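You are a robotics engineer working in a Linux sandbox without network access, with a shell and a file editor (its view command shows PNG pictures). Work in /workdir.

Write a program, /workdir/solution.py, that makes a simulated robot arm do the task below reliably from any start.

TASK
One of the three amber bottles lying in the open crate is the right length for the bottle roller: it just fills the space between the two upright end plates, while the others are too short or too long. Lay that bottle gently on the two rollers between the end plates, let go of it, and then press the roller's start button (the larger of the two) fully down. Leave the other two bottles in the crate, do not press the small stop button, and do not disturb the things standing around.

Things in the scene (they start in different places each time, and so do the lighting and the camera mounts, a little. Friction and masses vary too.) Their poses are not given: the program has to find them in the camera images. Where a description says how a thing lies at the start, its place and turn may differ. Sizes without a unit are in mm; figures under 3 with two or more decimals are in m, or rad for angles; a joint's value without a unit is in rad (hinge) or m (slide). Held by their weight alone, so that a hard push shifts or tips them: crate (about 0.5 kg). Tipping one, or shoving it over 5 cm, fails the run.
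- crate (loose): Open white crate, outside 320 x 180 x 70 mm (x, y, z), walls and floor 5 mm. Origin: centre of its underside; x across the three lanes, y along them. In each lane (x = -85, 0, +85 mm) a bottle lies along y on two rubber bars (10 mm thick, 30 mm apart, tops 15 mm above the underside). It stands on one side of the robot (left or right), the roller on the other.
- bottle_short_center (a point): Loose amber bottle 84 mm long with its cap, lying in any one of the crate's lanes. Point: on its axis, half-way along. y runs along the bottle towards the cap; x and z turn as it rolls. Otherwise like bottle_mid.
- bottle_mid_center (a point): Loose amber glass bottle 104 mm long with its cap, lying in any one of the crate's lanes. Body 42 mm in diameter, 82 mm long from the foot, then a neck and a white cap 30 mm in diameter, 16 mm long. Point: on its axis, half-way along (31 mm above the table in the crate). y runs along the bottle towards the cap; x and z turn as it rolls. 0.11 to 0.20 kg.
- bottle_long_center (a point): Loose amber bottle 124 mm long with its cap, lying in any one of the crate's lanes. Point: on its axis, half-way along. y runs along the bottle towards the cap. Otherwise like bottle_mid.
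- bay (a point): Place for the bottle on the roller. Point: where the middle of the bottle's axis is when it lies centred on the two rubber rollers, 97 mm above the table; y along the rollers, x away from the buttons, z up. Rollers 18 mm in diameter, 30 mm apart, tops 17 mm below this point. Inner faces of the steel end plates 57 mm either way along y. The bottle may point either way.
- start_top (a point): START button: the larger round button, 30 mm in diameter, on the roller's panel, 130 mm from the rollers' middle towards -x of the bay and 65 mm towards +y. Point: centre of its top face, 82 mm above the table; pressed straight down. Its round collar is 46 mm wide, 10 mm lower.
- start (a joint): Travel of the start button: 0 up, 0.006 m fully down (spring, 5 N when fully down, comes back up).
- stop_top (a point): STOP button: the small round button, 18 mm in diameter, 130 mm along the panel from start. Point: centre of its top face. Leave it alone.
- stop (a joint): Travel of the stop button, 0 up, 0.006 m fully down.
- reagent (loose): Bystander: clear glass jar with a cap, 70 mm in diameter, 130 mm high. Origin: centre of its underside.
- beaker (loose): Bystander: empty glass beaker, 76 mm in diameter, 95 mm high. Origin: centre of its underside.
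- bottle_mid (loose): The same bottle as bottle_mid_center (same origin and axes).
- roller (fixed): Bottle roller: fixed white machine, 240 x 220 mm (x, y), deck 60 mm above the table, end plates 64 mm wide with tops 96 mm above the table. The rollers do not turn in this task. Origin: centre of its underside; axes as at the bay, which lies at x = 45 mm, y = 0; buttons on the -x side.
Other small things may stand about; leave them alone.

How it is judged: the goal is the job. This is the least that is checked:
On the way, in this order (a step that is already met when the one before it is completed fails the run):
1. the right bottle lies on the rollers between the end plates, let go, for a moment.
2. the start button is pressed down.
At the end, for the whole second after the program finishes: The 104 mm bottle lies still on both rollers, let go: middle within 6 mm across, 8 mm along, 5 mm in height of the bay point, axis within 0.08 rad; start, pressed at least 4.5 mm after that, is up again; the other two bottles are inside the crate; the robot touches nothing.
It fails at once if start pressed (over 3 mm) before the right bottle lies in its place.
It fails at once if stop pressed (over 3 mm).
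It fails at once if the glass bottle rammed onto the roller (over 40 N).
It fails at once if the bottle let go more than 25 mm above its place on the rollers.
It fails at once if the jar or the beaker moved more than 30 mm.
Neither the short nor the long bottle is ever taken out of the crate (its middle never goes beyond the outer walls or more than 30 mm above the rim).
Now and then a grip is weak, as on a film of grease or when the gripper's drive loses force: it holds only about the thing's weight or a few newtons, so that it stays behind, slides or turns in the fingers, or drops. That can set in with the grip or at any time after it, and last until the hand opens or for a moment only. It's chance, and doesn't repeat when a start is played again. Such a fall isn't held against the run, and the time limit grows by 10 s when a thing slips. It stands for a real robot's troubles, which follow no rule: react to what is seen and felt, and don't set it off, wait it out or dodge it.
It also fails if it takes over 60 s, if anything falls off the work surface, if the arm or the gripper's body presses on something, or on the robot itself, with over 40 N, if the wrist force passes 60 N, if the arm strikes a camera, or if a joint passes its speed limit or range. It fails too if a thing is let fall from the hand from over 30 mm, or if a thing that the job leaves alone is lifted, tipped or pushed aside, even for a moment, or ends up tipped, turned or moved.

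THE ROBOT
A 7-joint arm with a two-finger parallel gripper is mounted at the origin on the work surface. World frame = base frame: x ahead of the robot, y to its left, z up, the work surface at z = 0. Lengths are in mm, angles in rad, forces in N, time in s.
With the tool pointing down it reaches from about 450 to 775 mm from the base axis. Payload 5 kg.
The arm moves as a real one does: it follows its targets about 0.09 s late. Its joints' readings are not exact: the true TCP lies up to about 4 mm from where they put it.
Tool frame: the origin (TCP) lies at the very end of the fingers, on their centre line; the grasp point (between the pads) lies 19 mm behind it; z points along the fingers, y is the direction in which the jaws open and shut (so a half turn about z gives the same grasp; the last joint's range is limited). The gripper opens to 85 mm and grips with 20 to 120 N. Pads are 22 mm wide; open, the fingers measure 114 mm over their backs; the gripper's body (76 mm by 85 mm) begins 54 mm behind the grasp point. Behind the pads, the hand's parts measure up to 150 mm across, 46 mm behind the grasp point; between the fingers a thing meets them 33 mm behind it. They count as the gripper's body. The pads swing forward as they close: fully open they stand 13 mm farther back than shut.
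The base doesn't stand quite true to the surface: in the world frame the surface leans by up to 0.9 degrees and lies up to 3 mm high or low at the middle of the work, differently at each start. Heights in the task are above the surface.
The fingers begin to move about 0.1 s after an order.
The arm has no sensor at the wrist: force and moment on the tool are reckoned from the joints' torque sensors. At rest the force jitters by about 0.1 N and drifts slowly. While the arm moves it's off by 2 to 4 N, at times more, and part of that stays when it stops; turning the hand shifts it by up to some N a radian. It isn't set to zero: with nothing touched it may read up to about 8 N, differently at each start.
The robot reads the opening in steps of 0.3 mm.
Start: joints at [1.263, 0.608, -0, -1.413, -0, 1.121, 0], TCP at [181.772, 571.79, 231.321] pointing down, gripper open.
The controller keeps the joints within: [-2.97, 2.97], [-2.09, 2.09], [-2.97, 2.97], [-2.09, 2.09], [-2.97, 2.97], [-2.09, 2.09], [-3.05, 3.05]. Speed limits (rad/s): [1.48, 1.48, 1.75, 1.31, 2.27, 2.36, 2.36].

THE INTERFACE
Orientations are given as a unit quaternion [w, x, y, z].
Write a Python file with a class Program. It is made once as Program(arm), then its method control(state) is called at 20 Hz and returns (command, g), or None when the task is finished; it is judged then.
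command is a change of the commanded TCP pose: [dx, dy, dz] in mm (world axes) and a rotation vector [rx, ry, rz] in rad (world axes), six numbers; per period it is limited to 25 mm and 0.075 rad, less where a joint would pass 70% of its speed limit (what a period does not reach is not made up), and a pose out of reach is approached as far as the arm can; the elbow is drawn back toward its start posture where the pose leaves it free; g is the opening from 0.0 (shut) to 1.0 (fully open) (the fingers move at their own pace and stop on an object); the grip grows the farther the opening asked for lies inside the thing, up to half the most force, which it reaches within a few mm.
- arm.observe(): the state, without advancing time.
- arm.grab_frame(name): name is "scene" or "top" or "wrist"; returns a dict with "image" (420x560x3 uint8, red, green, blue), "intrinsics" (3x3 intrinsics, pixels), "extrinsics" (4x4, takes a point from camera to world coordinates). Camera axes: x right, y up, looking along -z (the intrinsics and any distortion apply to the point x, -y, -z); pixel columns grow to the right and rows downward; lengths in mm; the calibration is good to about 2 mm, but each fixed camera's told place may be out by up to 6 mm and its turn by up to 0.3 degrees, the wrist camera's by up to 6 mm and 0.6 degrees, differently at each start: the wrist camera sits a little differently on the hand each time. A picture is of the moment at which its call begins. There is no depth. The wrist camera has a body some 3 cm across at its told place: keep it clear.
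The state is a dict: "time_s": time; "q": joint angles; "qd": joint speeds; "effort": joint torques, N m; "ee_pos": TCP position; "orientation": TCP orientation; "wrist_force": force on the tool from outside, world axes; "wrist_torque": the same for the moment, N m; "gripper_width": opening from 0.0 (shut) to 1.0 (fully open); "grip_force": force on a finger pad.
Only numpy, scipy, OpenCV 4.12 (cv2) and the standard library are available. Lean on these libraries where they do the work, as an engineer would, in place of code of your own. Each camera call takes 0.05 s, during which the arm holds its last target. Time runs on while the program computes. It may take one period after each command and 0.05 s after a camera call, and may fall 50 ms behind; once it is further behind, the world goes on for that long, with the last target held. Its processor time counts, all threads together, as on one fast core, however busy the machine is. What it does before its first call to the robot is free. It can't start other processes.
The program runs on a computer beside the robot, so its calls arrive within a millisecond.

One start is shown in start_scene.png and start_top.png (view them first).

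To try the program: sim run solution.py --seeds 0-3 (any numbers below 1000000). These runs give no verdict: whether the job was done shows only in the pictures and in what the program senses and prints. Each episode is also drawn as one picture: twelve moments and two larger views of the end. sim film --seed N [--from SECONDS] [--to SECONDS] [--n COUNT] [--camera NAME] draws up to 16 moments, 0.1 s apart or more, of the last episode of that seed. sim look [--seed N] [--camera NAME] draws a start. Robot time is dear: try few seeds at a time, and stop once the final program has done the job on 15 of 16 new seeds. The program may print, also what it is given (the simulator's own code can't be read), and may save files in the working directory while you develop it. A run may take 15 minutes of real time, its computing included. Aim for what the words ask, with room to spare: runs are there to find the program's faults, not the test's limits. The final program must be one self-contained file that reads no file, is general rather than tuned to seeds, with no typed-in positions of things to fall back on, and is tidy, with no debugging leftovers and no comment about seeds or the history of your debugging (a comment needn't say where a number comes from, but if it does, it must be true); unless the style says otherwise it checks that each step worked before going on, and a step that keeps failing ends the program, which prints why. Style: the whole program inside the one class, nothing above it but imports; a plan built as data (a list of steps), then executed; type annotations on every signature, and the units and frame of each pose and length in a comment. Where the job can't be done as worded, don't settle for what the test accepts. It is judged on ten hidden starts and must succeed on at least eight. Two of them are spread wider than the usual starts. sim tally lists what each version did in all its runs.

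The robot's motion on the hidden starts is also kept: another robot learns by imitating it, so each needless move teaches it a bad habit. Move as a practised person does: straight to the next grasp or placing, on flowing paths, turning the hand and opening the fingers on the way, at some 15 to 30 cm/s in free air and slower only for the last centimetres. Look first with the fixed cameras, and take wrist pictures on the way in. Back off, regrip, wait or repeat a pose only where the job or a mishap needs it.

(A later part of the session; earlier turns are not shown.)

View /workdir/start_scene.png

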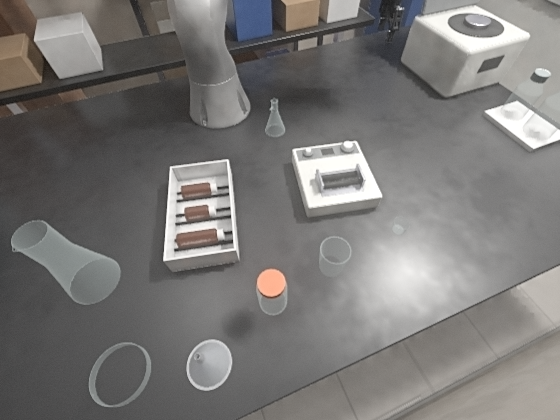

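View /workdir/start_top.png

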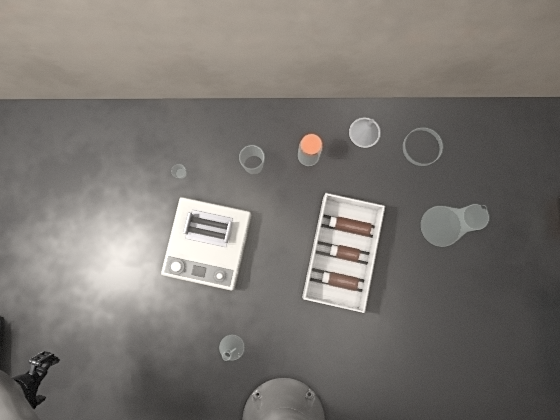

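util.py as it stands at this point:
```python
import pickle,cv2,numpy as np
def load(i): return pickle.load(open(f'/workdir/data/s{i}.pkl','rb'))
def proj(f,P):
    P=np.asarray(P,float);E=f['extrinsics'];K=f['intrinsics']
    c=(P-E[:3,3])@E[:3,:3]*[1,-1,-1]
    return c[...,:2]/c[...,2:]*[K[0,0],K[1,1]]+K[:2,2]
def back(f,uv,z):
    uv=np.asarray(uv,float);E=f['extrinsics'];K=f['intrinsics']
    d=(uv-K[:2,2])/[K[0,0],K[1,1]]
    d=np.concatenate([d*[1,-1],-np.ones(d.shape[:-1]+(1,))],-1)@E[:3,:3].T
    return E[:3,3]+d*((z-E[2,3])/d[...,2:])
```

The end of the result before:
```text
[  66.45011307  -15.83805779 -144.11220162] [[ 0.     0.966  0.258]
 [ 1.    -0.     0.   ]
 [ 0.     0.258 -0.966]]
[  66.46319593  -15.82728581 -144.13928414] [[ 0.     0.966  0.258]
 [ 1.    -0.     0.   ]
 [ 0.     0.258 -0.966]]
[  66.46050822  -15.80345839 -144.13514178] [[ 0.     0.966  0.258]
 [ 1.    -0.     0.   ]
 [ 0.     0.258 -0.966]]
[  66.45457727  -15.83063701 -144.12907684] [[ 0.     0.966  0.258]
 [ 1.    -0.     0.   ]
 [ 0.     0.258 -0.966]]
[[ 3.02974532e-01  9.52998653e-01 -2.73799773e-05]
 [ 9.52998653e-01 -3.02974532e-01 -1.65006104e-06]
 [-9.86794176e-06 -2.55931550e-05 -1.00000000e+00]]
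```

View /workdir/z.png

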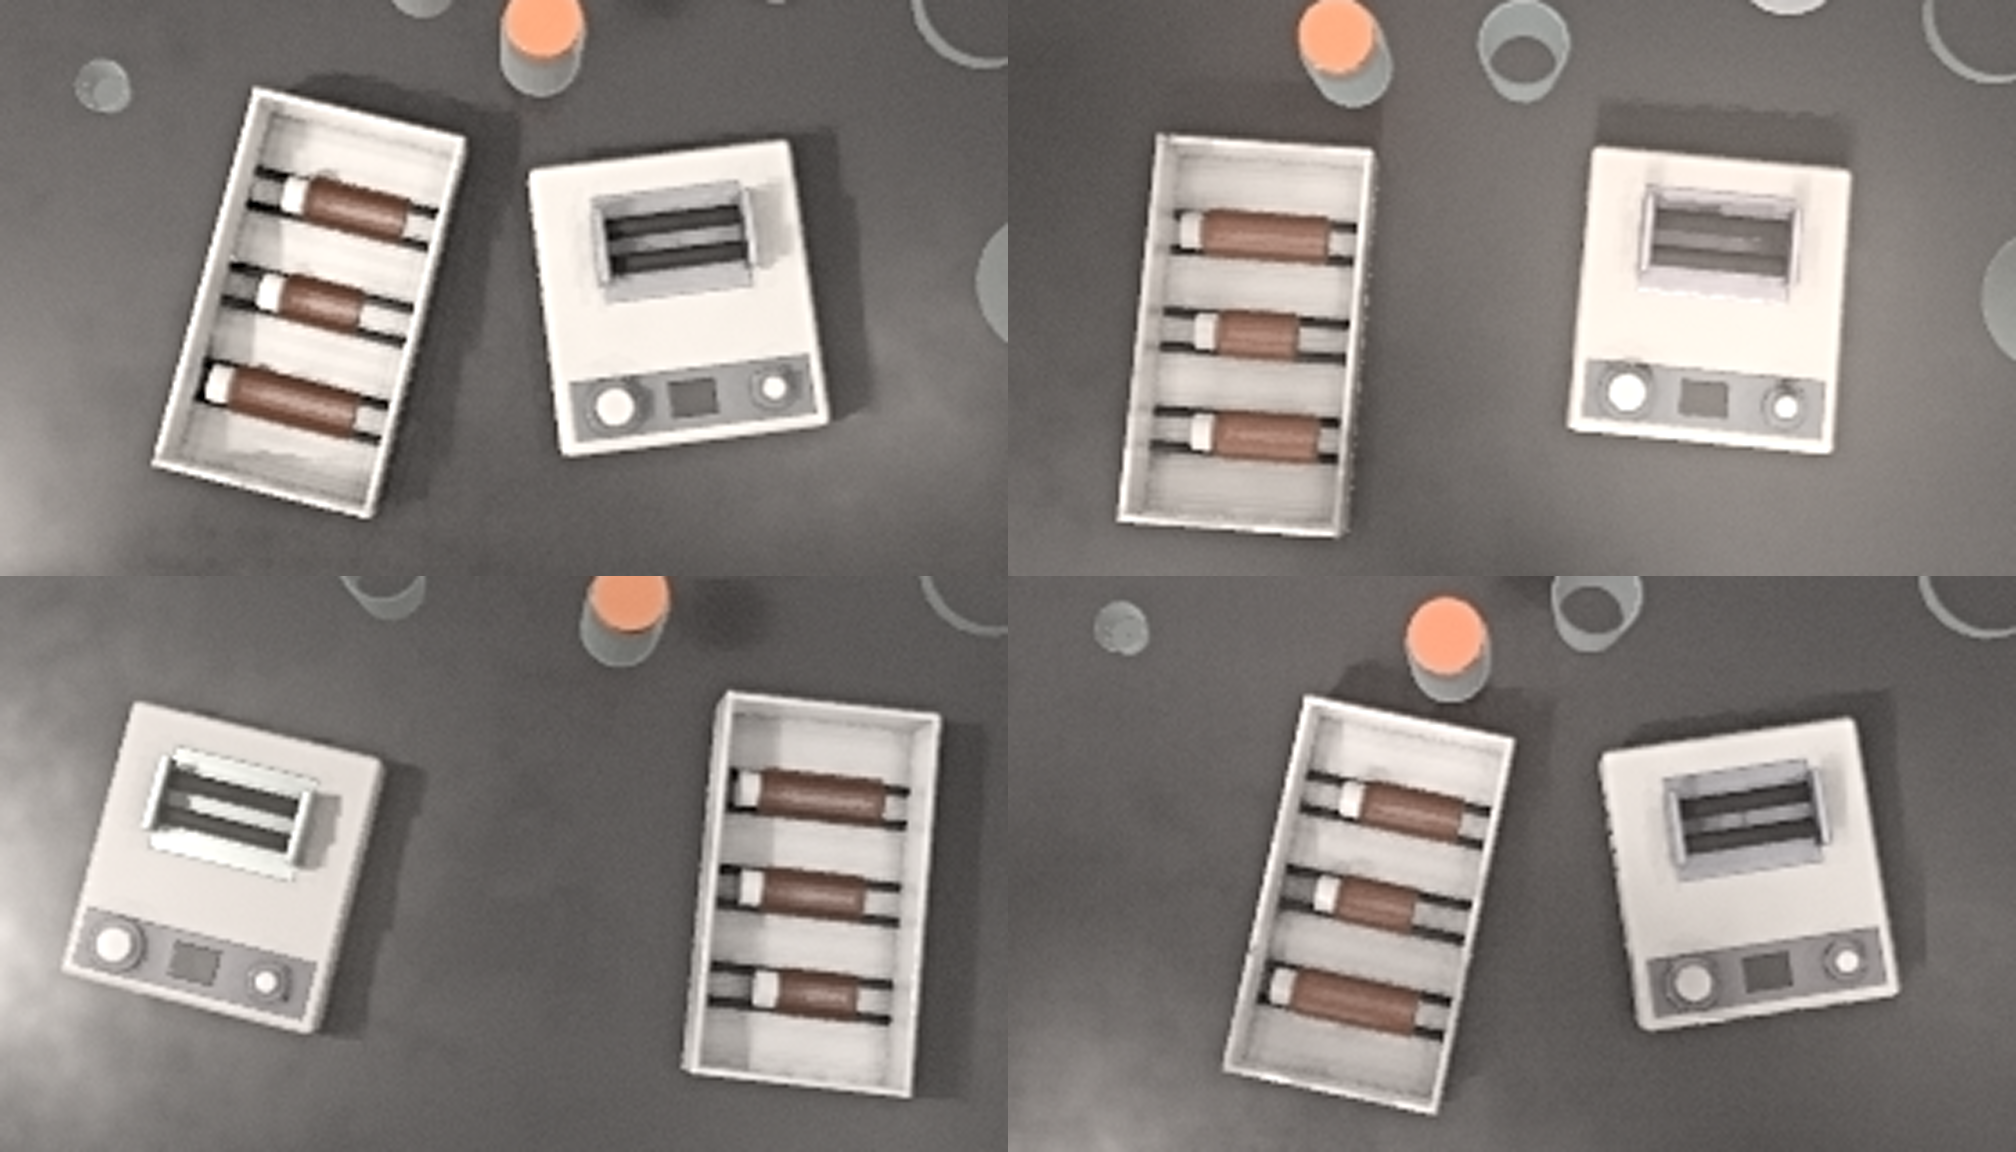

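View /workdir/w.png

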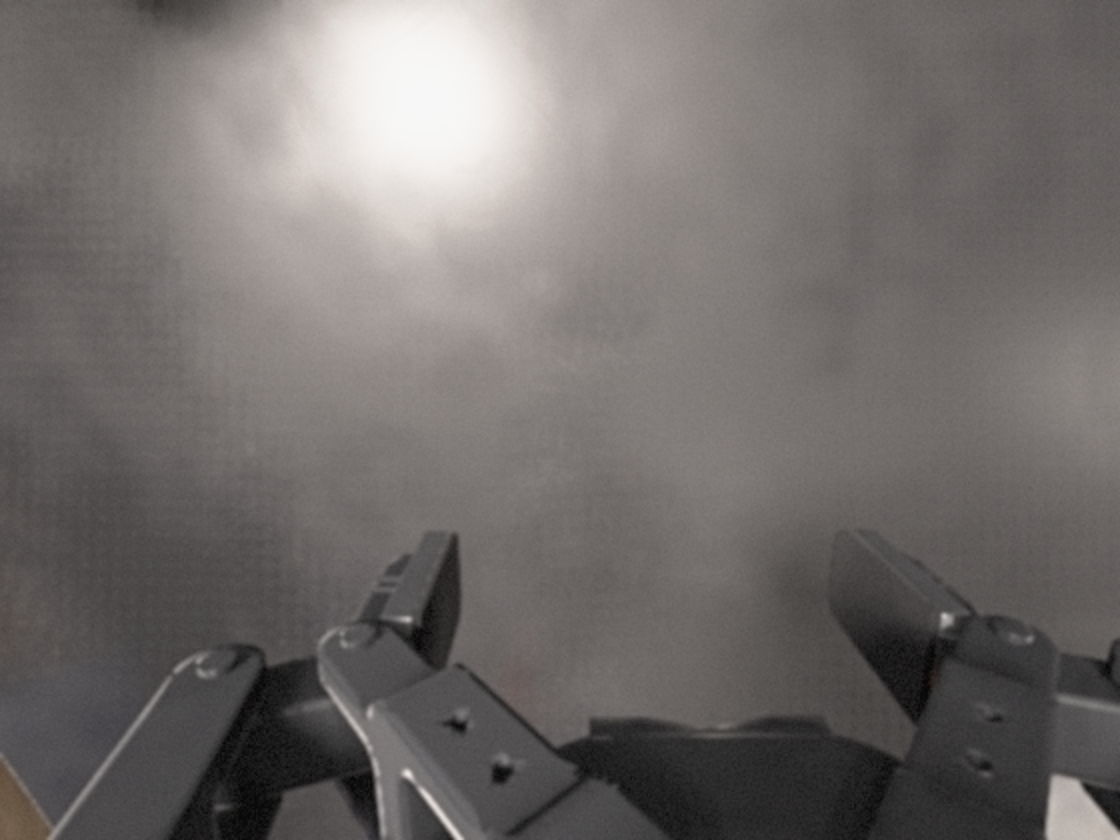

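```bash
cd /workdir; python3 - <<'E'
from util import *
from scipy.spatial.transform import Rotation as R
ims=[]
for i in range(12):
    d=load(i);f=d['wrist'];s=d['state'];Rm=R.from_quat(s['orientation'],scalar_first=True).as_matrix()
    im=cv2.resize(f['image'][220:400,150:520,::-1],None,fx=2,fy=2,interpolation=cv2.INTER_CUBIC)
    for sy in (-1,1):
        P=np.array([[11,42.5*sy,-13],[-11,42.5*sy,-13],[-11,42.5*sy,-50],[11,42.5*sy,-50]])@Rm.T+s['ee_pos']
        uv=(proj(f,P)-[150,220]+.5)*2-.5
        cv2.polylines(im,[np.round(uv*16).astype(np.int32)],True,(0,255,0),1,cv2.LINE_AA,4)
    ims.append(im)
cv2.imwrite('z.png',np.vstack([np.hstack(ims[i*3:i*3+3]) for i in range(4)]))
# ortho
ims=[]
for i in (0,6,13,10):
    f=load(i)['top']
    X,Y=np.meshgrid(np.arange(850,350,-1.),np.arange(400,-400,-1.),indexing='ij')
    uv=proj(f,np.stack([X,Y,0*X+60],-1)).astype(np.float32)
    ims.append(cv2.remap(f['image'][:,:,::-1],uv[...,0],uv[...,1],cv2.INTER_CUBIC))
cv2.imwrite('o.png',np.vstack([np.hstack(ims[:2]),np.hstack(ims[2:])]))
E
```

View /workdir/z.png

View /workdir/o.png

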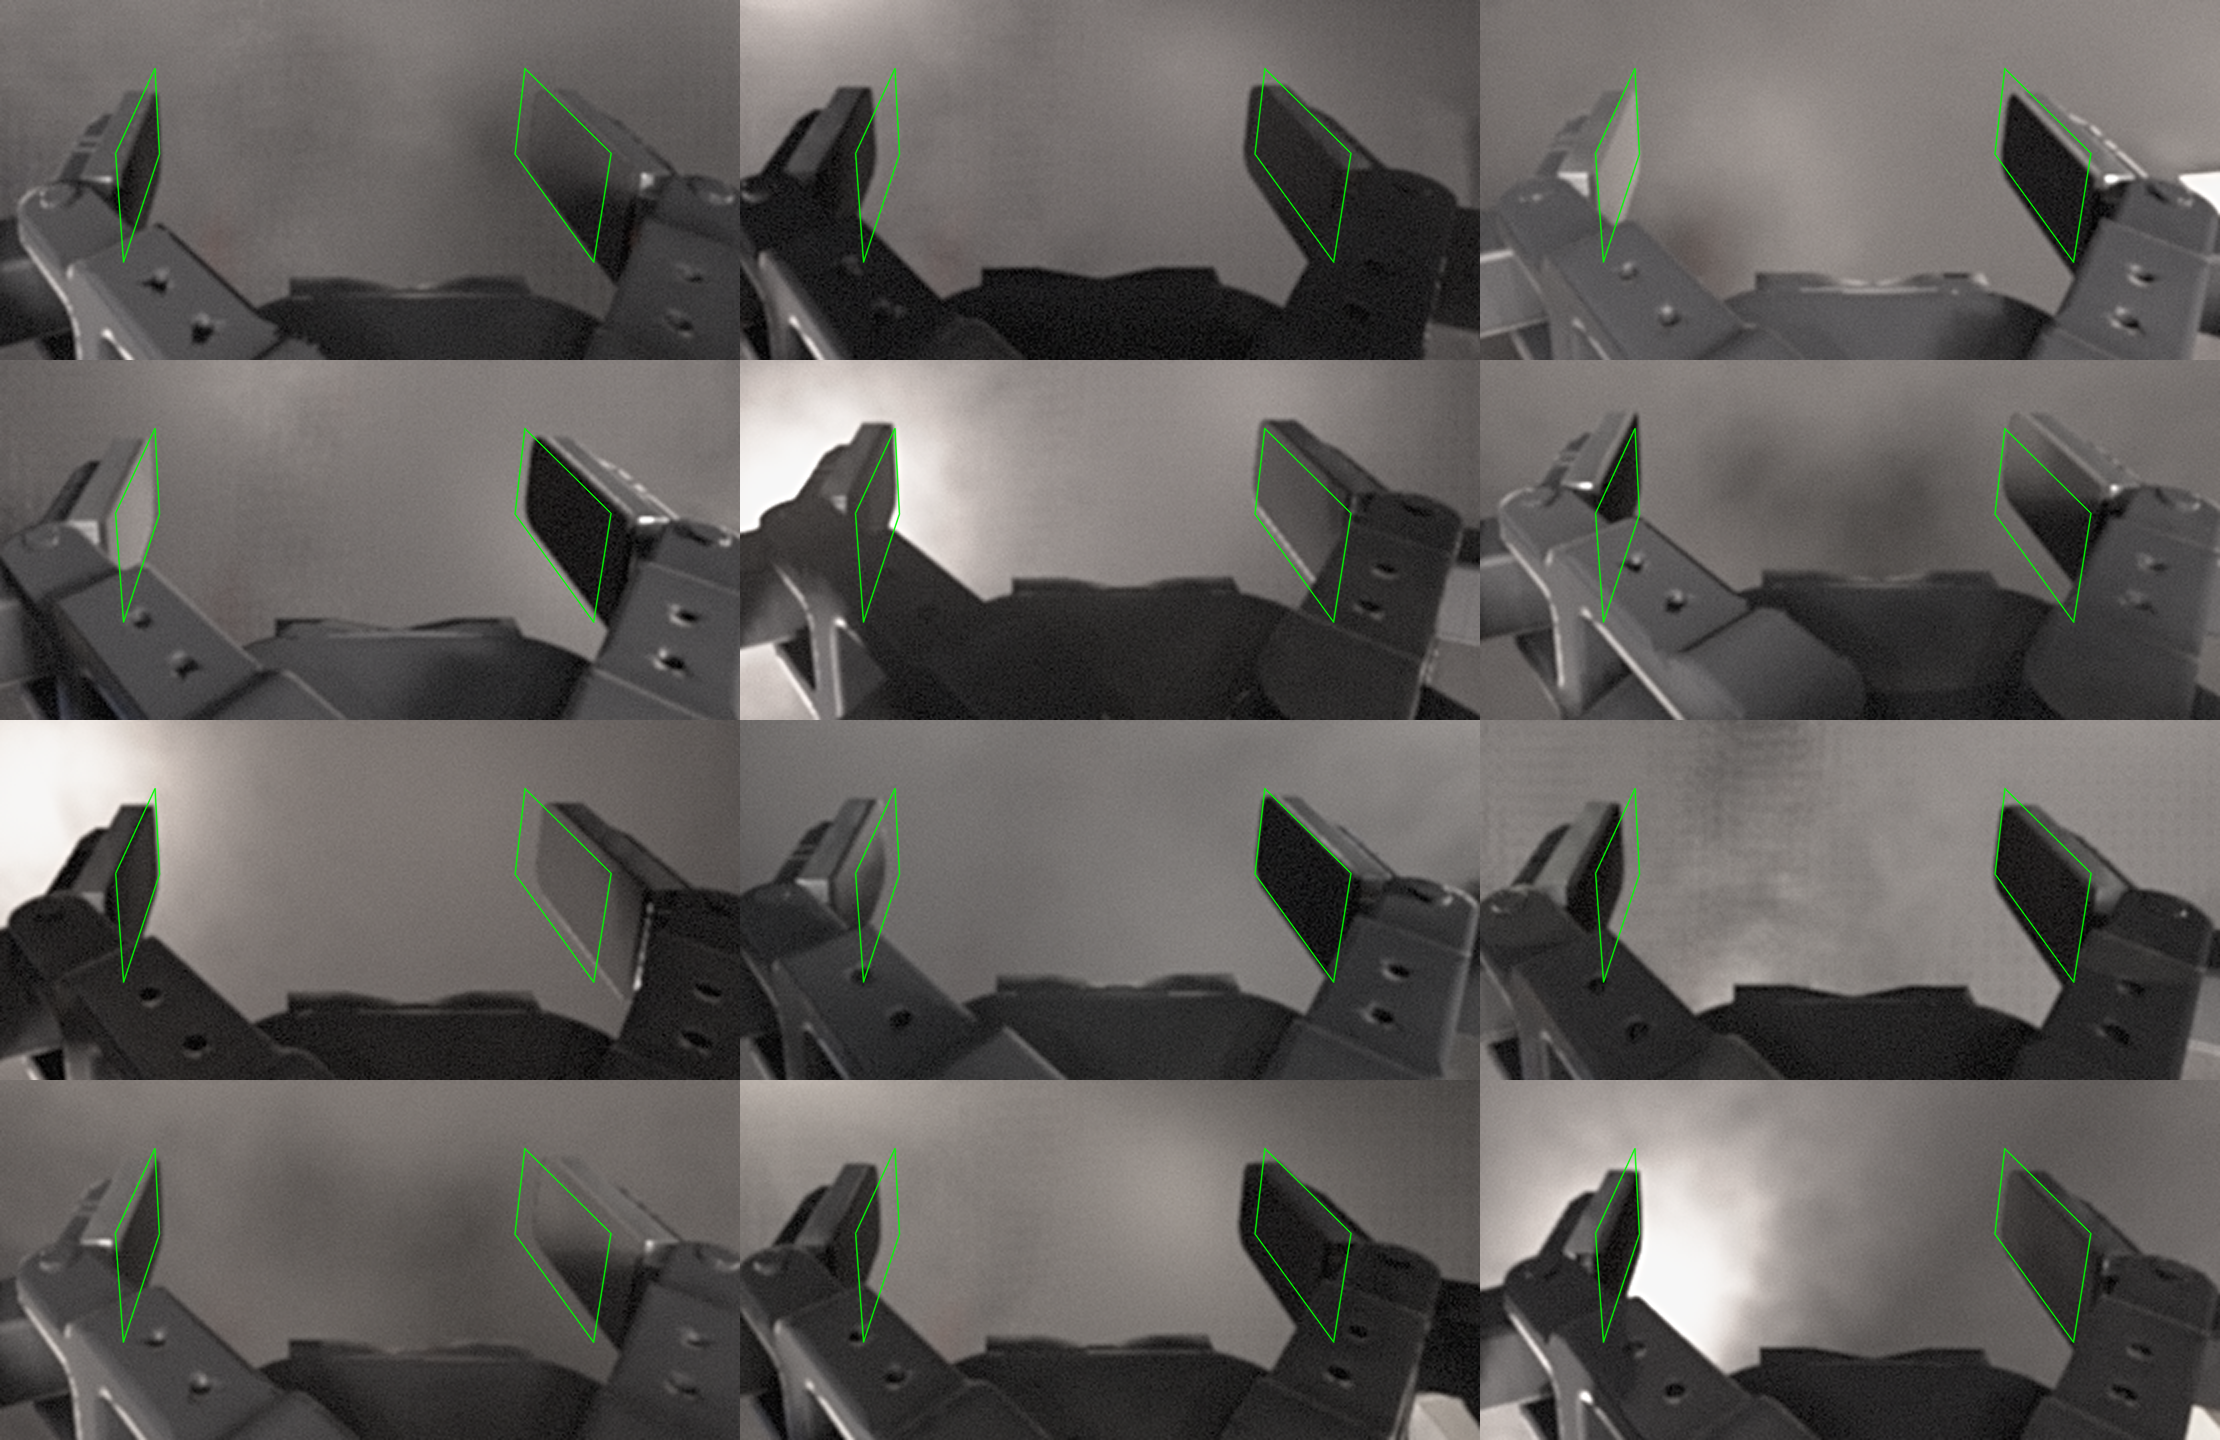

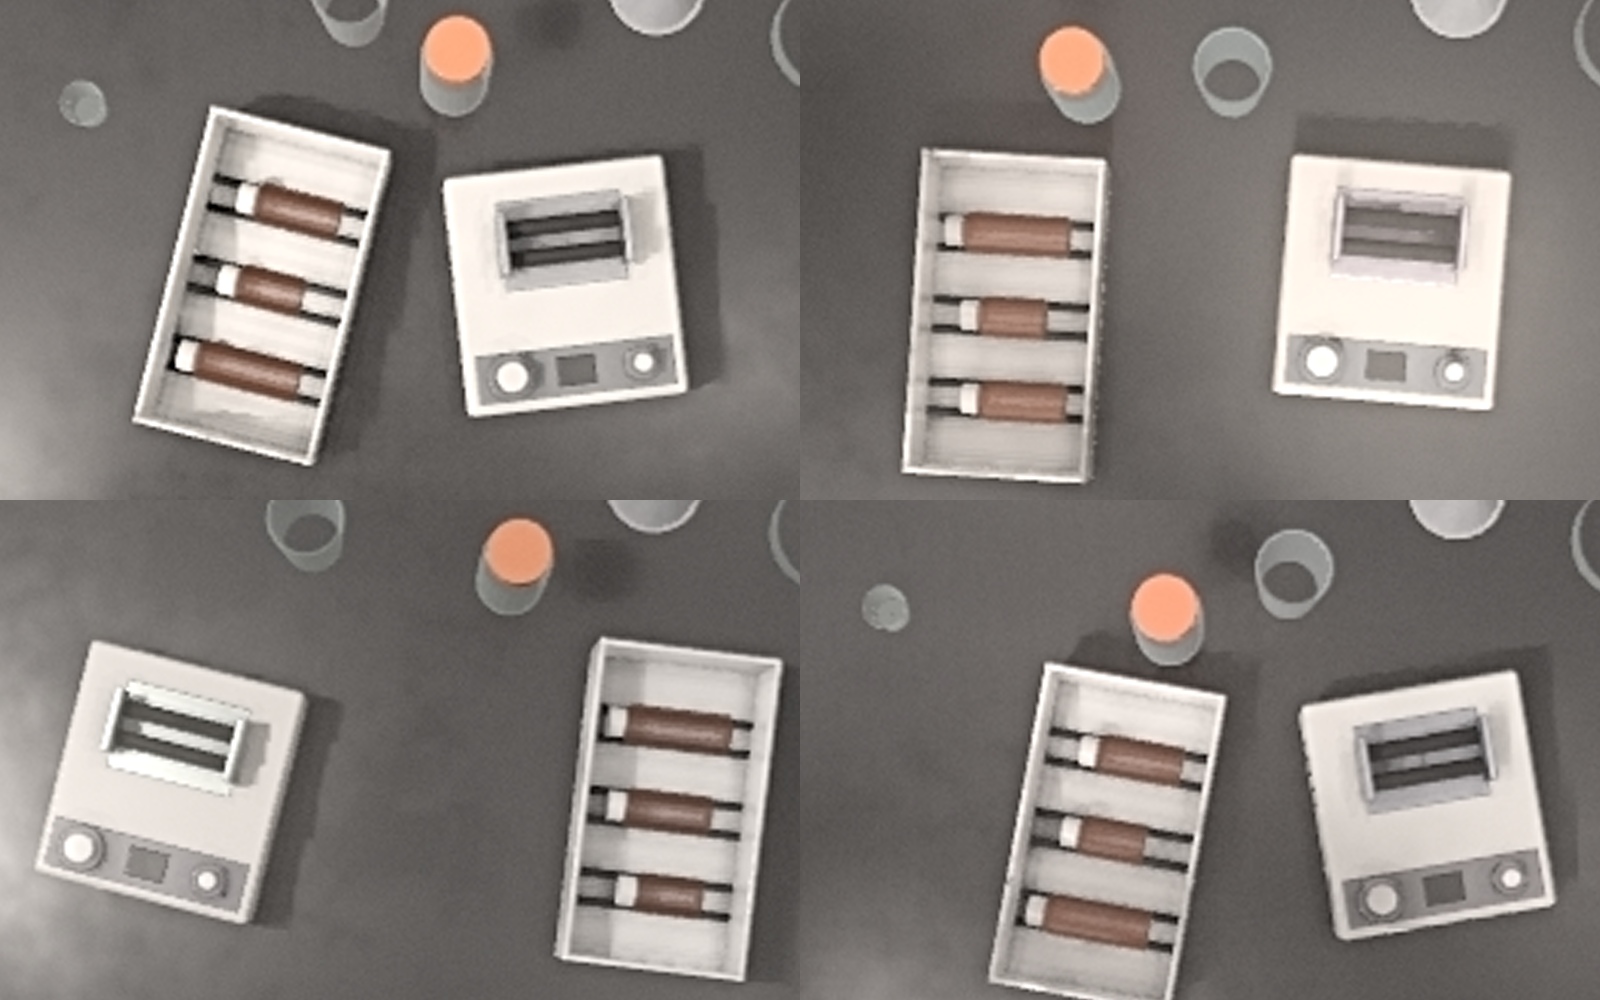

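```bash
cd /workdir; cat > coarse.py <<'E'
import numpy as np, cv2
from util import proj, back
def amber(img):
    f=cv2.GaussianBlur(img,(0,0),0.8).astype(np.float32)
    return (f[...,0]-0.5*(f[...,1]+f[...,2]))/(f.sum(-1)/3+20)
def bottles(f):
    a=amber(f['image'])
    n,lab,st,_=cv2.connectedComponentsWithStats((a>0.25).astype(np.uint8))
    out=[]
    for i in range(1,n):
        if not 60<st[i,4]<1500: continue
        v,u=np.nonzero(lab==i)
        P=back(f,np.c_[u,v],35.)[:,:2]
        c=P.mean(0);w,V=np.linalg.eigh(np.cov(P.T));s=np.sqrt(12*w)
        out.append((c,s,np.arctan2(V[1,1],V[0,1])%np.pi,f['image'][v,u].mean(0)))
    return out
def roller(f):
    px=4.
    X,Y=np.meshgrid(np.arange(150,950,px),np.arange(-650,650,px),indexing='ij')
    uv=proj(f,np.stack([X,Y,0*X+60],-1)).astype(np.float32)
    g=cv2.remap(cv2.cvtColor(f['image'],cv2.COLOR_RGB2GRAY),uv[...,0],uv[...,1],cv2.INTER_LINEAR,borderMode=cv2.BORDER_REPLICATE)
    x,y=np.meshgrid(np.arange(-140,141,px),np.arange(-140,141,px),indexing='ij')
    res=[]
    for yaw in np.radians(np.arange(-90,91,5)):
        a=x*np.cos(yaw)+y*np.sin(yaw);b=-x*np.sin(yaw)+y*np.cos(yaw)
        t=np.full(x.shape,90,np.uint8)
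        for cx,cy,hx,hy,v in ((0,0,120,110,225),(-85,0,26,102,140),(45,0,42,62,170),(45,0,24,57,70),(-85,0,15,20,90),(-85,65,13,13,235),(-85,-65,8,8,235)):
            t[(abs(a-cx)<hx)&(abs(b-cy)<hy)]=v
        _,s,_,l=cv2.minMaxLoc(cv2.matchTemplate(g,t,cv2.TM_CCOEFF_NORMED))
        res.append((s,X[l[1],l[0]]+140,Y[l[1],l[0]]+140,yaw))
    return max(res)
if __name__=='__main__':
    from util import load
    import time
    np.set_printoptions(precision=2,suppress=True)
    for i in range(16):
        f=load(i)['top'];t=time.time();r=roller(f);print(i,np.array(r),time.time()-t)
        for b in bottles(f): print('   ',b)
E
python3 coarse.py
```

```text
0 [   0.91  566.   -166.      0.09] 0.038852691650390625
    (array([809.36, -57.91]), array([61.42, 66.14]), np.float64(0.028951932766663635), array([229.48, 164.13, 130.14]))
    (array([644.  , 108.62]), array([41.3 , 82.72]), np.float64(1.33642587971036), array([117.39,  86.45,  72.72]))
    (array([ 604.14, -862.5 ]), array([ 27.52, 114.31]), np.float64(3.069183744828312), array([148.07, 118.09,  95.87]))
    (array([563.53, 137.07]), array([41.27, 61.7 ]), np.float64(1.3171741192004471), array([116.53,  85.49,  71.68]))
    (array([481.34, 160.22]), array([ 41.76, 104.19]), np.float64(1.3187319692796753), array([117.73,  86.01,  72.08]))
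1 [  0.87 542.   246.     0.  ] 0.034055471420288086
    (array([801.27, 106.16]), array([55.26, 62.71]), np.float64(0.3103341984113417), array([245.55, 190.53, 153.1 ]))
    (array([ 682.75, -166.19]), array([ 38.54, 103.2 ]), np.float64(1.802213962358239), array([144.9 , 107.05,  86.44]))
    (array([ 599.62, -862.75]), array([ 25.94, 115.54]), np.float64(3.0753620649123388), array([191.08, 154.95, 126.51]))
    (array([ 600.32, -182.37]), array([37.84, 83.52]), np.float64(1.8118166361620491), array([143.  , 104.57,  83.82]))
    (array([ 516.25, -192.6 ]), array([37.9 , 63.62]), np.float64(1.8049587151325004), array([141.8 , 103.36,  82.57]))
2 [   0.89  558.   -182.     -0.26] 0.032643795013427734
    (array([828.11, -46.81]), array([62.69, 67.08]), np.float64(3.124576412879222), array([212.83, 150.01, 119.01]))
    (array([625.48, 180.92]), array([ 37.71, 103.21]), np.float64(1.3682611005762404), array([108.27,  76.72,  63.55]))
    (array([ 604.78, -874.27]), array([ 32.32, 116.35]), np.float64(3.126134123975946), array([152.33, 123.88,  99.26]))
    (array([542.55, 198.32]), array([37.19, 63.24]), np.float64(1.3960137668867656), array([104.62,  73.34,  59.99]))
    (array([459.68, 217.78]), array([37.01, 83.92]), np.float64(1.3640430703787678), array([106.57,  75.15,  61.9 ]))
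3 [  0.89 526.   174.    -0.17] 0.033713579177856445
    (array([853.77, -63.73]), array([61.04, 66.72]), np.float64(3.0809940964990763), array([227.62, 162.54, 130.96]))
    (array([ 666.85, -156.33]), array([39.25, 84.69]), np.float64(1.6415235022508694), array([111.39,  82.37,  68.06]))
    (array([ 583.01, -159.96]), array([ 40.01, 105.77]), np.float64(1.632115413198868), array([109.78,  80.48,  66.06]))
    (array([ 498.99, -169.8 ]), array([40.09, 63.27]), np.float64(1.6675945195141022), array([108.61,  79.64,  65.2 ]))
4 [   0.91  546.   -210.     -0.17] 0.03398561477661133
    (array([821.26, -41.37]), array([59.56, 65.26]), np.float64(3.0864976114482428), array([234.96, 170.7 , 140.07]))
    (array([662.8 , 113.23]), array([39.83, 81.67]), np.float64(1.3700218412284308), array([137.94, 101.49,  85.76]))
    (array([583.91, 146.72]), array([39.54, 61.18]), np.float64(1.3536974184080635), array([137.4 , 100.98,  85.17]))
    (array([500.97, 164.59]), array([ 39.78, 101.37]), np.float64(1.3662930762373409), array([139.44, 102.28,  86.05]))
5 [  0.85 562.   226.    -0.26] 0.034098148345947266
    (array([847.39,  54.05]), array([62.35, 66.18]), np.float64(0.26492000119346315), array([215.63, 147.86, 121.54]))
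    (array([ 598.32, -870.54]), array([ 27.19, 108.4 ]), np.float64(3.0672838492096317), array([164.57, 136.91, 107.82]))
    (array([ 598.75, -293.38]), array([13.01, 62.38]), np.float64(1.4934751814985503), array([86.96, 61.94, 51.52]))
    (array([ 517.08, -278.47]), array([ 11.19, 102.02]), np.float64(1.4732862828114133), array([83.54, 59.05, 48.49]))
    (array([ 492.53, -273.64]), array([  8.36, 100.52]), np.float64(1.4476430733037342), array([84.43, 61.2 , 50.95]))
    (array([ 432.97, -274.39]), array([11.07, 82.98]), np.float64(1.507493282323066), array([82.53, 58.55, 48.  ]))
    (array([ 408.82, -272.6 ]), array([ 9.7 , 80.72]), np.float64(1.4344832679607598), array([86.42, 62.28, 51.88]))
6 [   0.91  570.   -194.     -0.09] 0.03429245948791504
    (array([798.76, 132.29]), array([61.28, 64.66]), np.float64(0.7034384844046011), array([230.66, 166.6 , 133.19]))
    (array([618.46, 189.84]), array([36.02, 98.12]), np.float64(1.5143232211386375), array([150.72, 115.62, 101.19]))
    (array([ 602.55, -881.52]), array([ 13.89, 111.14]), np.float64(3.095144891842397), array([156.49, 129.92, 104.12]))
    (array([533.92, 192.88]), array([35.25, 59.99]), np.float64(1.5225398261013594), array([150.02, 114.94, 100.52]))
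    (array([448.04, 182.16]), array([36.17, 80.52]), np.float64(1.5101951693281552), array([150.02, 114.2 ,  99.38]))
7 [  0.92 550.   230.     0.17] 0.033161163330078125
    (array([803.89,  89.73]), array([54.35, 59.35]), np.float64(0.36327883999476507), array([243.87, 188.5 , 157.33]))
    (array([ 671.73, -264.85]), array([17.46, 82.62]), np.float64(1.4355177259865015), array([120.84,  86.99,  74.57]))
    (array([ 648.46, -257.59]), array([ 9.84, 78.72]), np.float64(1.4123067925484862), array([100.4 ,  74.73,  65.48]))
    (array([ 587.77, -255.9 ]), array([ 15.97, 102.72]), np.float64(1.4300775856608674), array([118.21,  84.57,  71.99]))
    (array([ 564.93, -253.14]), array([ 11.31, 102.31]), np.float64(1.4412817500725128), array([103.33,  75.96,  66.15]))
    (array([ 504.02, -247.89]), array([15.65, 63.05]), np.float64(1.4281283093849815), array([114.62,  81.7 ,  69.21]))
    (array([ 482.31, -244.78]), array([12.1 , 60.89]), np.float64(1.4561876880388487), array([104.36,  75.94,  65.65]))
8 [   0.88  562.   -214.     -0.09] 0.03372597694396973
    (array([ 819.46, -141.26]), array([58.9 , 64.18]), np.float64(2.6600345200104853), array([237.16, 174.93, 141.71]))
    (array([680.95, 194.41]), array([ 40.02, 106.94]), np.float64(1.70540040637249), array([128.17,  94.42,  77.88]))
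    (array([ 602.32, -883.55]), array([ 42.32, 123.42]), np.float64(0.031216535187765793), array([90.59, 69.08, 53.97]))
    (array([596.61, 189.51]), array([38.93, 61.79]), np.float64(1.7293166721084854), array([128.7 ,  94.62,  77.89]))
    (array([515.03, 164.62]), array([39.43, 87.02]), np.float64(1.7200657322331903), array([126.78,  92.52,  75.8 ]))
9 [  0.86 570.   186.     0.17] 0.03389883041381836
    (array([862.89, 125.98]), array([61.34, 67.53]), np.float64(0.4190302781935298), array([228.14, 163.89, 130.75]))
    (array([ 606.85, -874.47]), array([ 36.88, 119.73]), np.float64(3.0416474753660583), array([158.06, 126.79, 101.3 ]))
    (array([ 583.06, -196.36]), array([ 37.93, 105.87]), np.float64(1.7028213265147216), array([126.75,  91.11,  74.12]))
    (array([ 497.26, -193.93]), array([38.08, 64.47]), np.float64(1.7164053743308036), array([124.65,  89.05,  72.01]))
    (array([ 414.58, -215.16]), array([37.46, 84.09]), np.float64(1.7020276917509085), array([126.94,  91.14,  74.14]))
10 [   0.91  546.   -226.      0.17] 0.03437995910644531
    (array([750.4 ,  36.44]), array([61.91, 62.8 ]), np.float64(0.47227584743735207), array([232.69, 164.14, 135.43]))
    (array([ 593.83, -875.16]), array([ 30.36, 112.67]), np.float64(3.129154402124907), array([150.58, 121.49,  98.84]))
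    (array([594.26,  62.55]), array([37.23, 80.51]), np.float64(1.3350194716615742), array([126.43,  96.54,  84.97]))
    (array([512.04,  92.49]), array([34.94, 56.47]), np.float64(1.3410536671728748), array([131.29, 101.19,  89.46]))
    (array([428.02, 106.08]), array([34.07, 97.82]), np.float64(1.371484098610804), array([131.24, 100.36,  88.48]))
11 [   0.91  522.   -166.     -0.17] 0.03370165824890137
    (array([810.19, -34.04]), array([56.64, 62.01]), np.float64(0.019308980495910788), array([246.68, 188.72, 157.  ]))
    (array([583.88,  92.39]), array([37.32, 62.02]), np.float64(1.348240151220166), array([148.95, 108.89,  89.02]))
    (array([498.43,  97.47]), array([37.4 , 84.17]), np.float64(1.3275771748982408), array([148.99, 108.94,  89.15]))
    (array([417.22, 121.52]), array([ 37.32, 104.12]), np.float64(1.3319453174227591), array([149.87, 109.29,  89.44]))
12 [  0.89 534.   238.    -0.17] 0.03350353240966797
    (array([853.11, -25.64]), array([59.94, 65.95]), np.float64(2.9932406933583837), array([230.38, 167.62, 133.97]))
    (array([ 602.27, -877.76]), array([ 34.38, 119.46]), np.float64(3.082868798836051), array([106.61,  84.02,  67.03]))
    (array([ 597.82, -291.78]), array([ 38.79, 106.59]), np.float64(1.4107723976427171), array([123.56,  89.64,  74.56]))
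    (array([ 515.57, -273.66]), array([36.94, 64.63]), np.float64(1.4120718034157116), array([124.49,  91.13,  76.26]))
    (array([ 430.71, -267.97]), array([36.97, 85.35]), np.float64(1.4193216917640605), array([122.47,  88.39,  73.12]))
13 [  0.78 570.   234.    -0.26] 0.034508705139160156
    (array([ 806.5 , -121.83]), array([61.31, 64.56]), np.float64(2.9805902261349693), array([204.92, 145.5 , 116.48]))
    (array([ 610.09, -869.06]), array([ 17.19, 108.55]), np.float64(3.097373734702938), array([140.92, 113.8 ,  91.33]))
    (array([ 634.75, -282.68]), array([ 10.63, 100.28]), np.float64(1.464689202670447), array([94.66, 70.61, 61.15]))
    (array([ 551.46, -271.31]), array([ 9.33, 79.79]), np.float64(1.4794843118445344), array([93.96, 70.68, 61.53]))
14 [  0.89 558.   194.     0.09] 0.03378605842590332
    (array([795.  ,  69.37]), array([62.14, 65.7 ]), np.float64(0.2205274228162164), array([215.98, 151.22, 124.99]))
    (array([ 610.91, -881.66]), array([ 21.06, 115.09]), np.float64(0.0063173370784861405), array([93.97, 75.66, 61.43]))
    (array([ 605.29, -112.47]), array([16.7 , 62.02]), np.float64(1.7787587545972887), array([109.86,  78.21,  65.48]))
    (array([ 583.51, -116.34]), array([12.76, 61.03]), np.float64(1.7550588831615688), array([98.67, 71.56, 61.06]))
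    (array([ 524.62, -139.53]), array([15.54, 81.18]), np.float64(1.7560635862057012), array([109.76,  78.19,  65.44]))
    (array([ 503.17, -143.09]), array([14.27, 81.09]), np.float64(1.7523114470853831), array([99.92, 71.31, 60.19]))
    (array([ 429.98, -151.17]), array([ 40.46, 103.71]), np.float64(1.7435818091532846), array([104.49,  74.37,  62.5 ]))
15 [   0.82  550.   -226.     -0.09] 0.03414726257324219
    (array([810.55, 138.37]), array([61.6 , 66.19]), np.float64(0.1559717154755087), array([228.64, 160.94, 134.97]))
```

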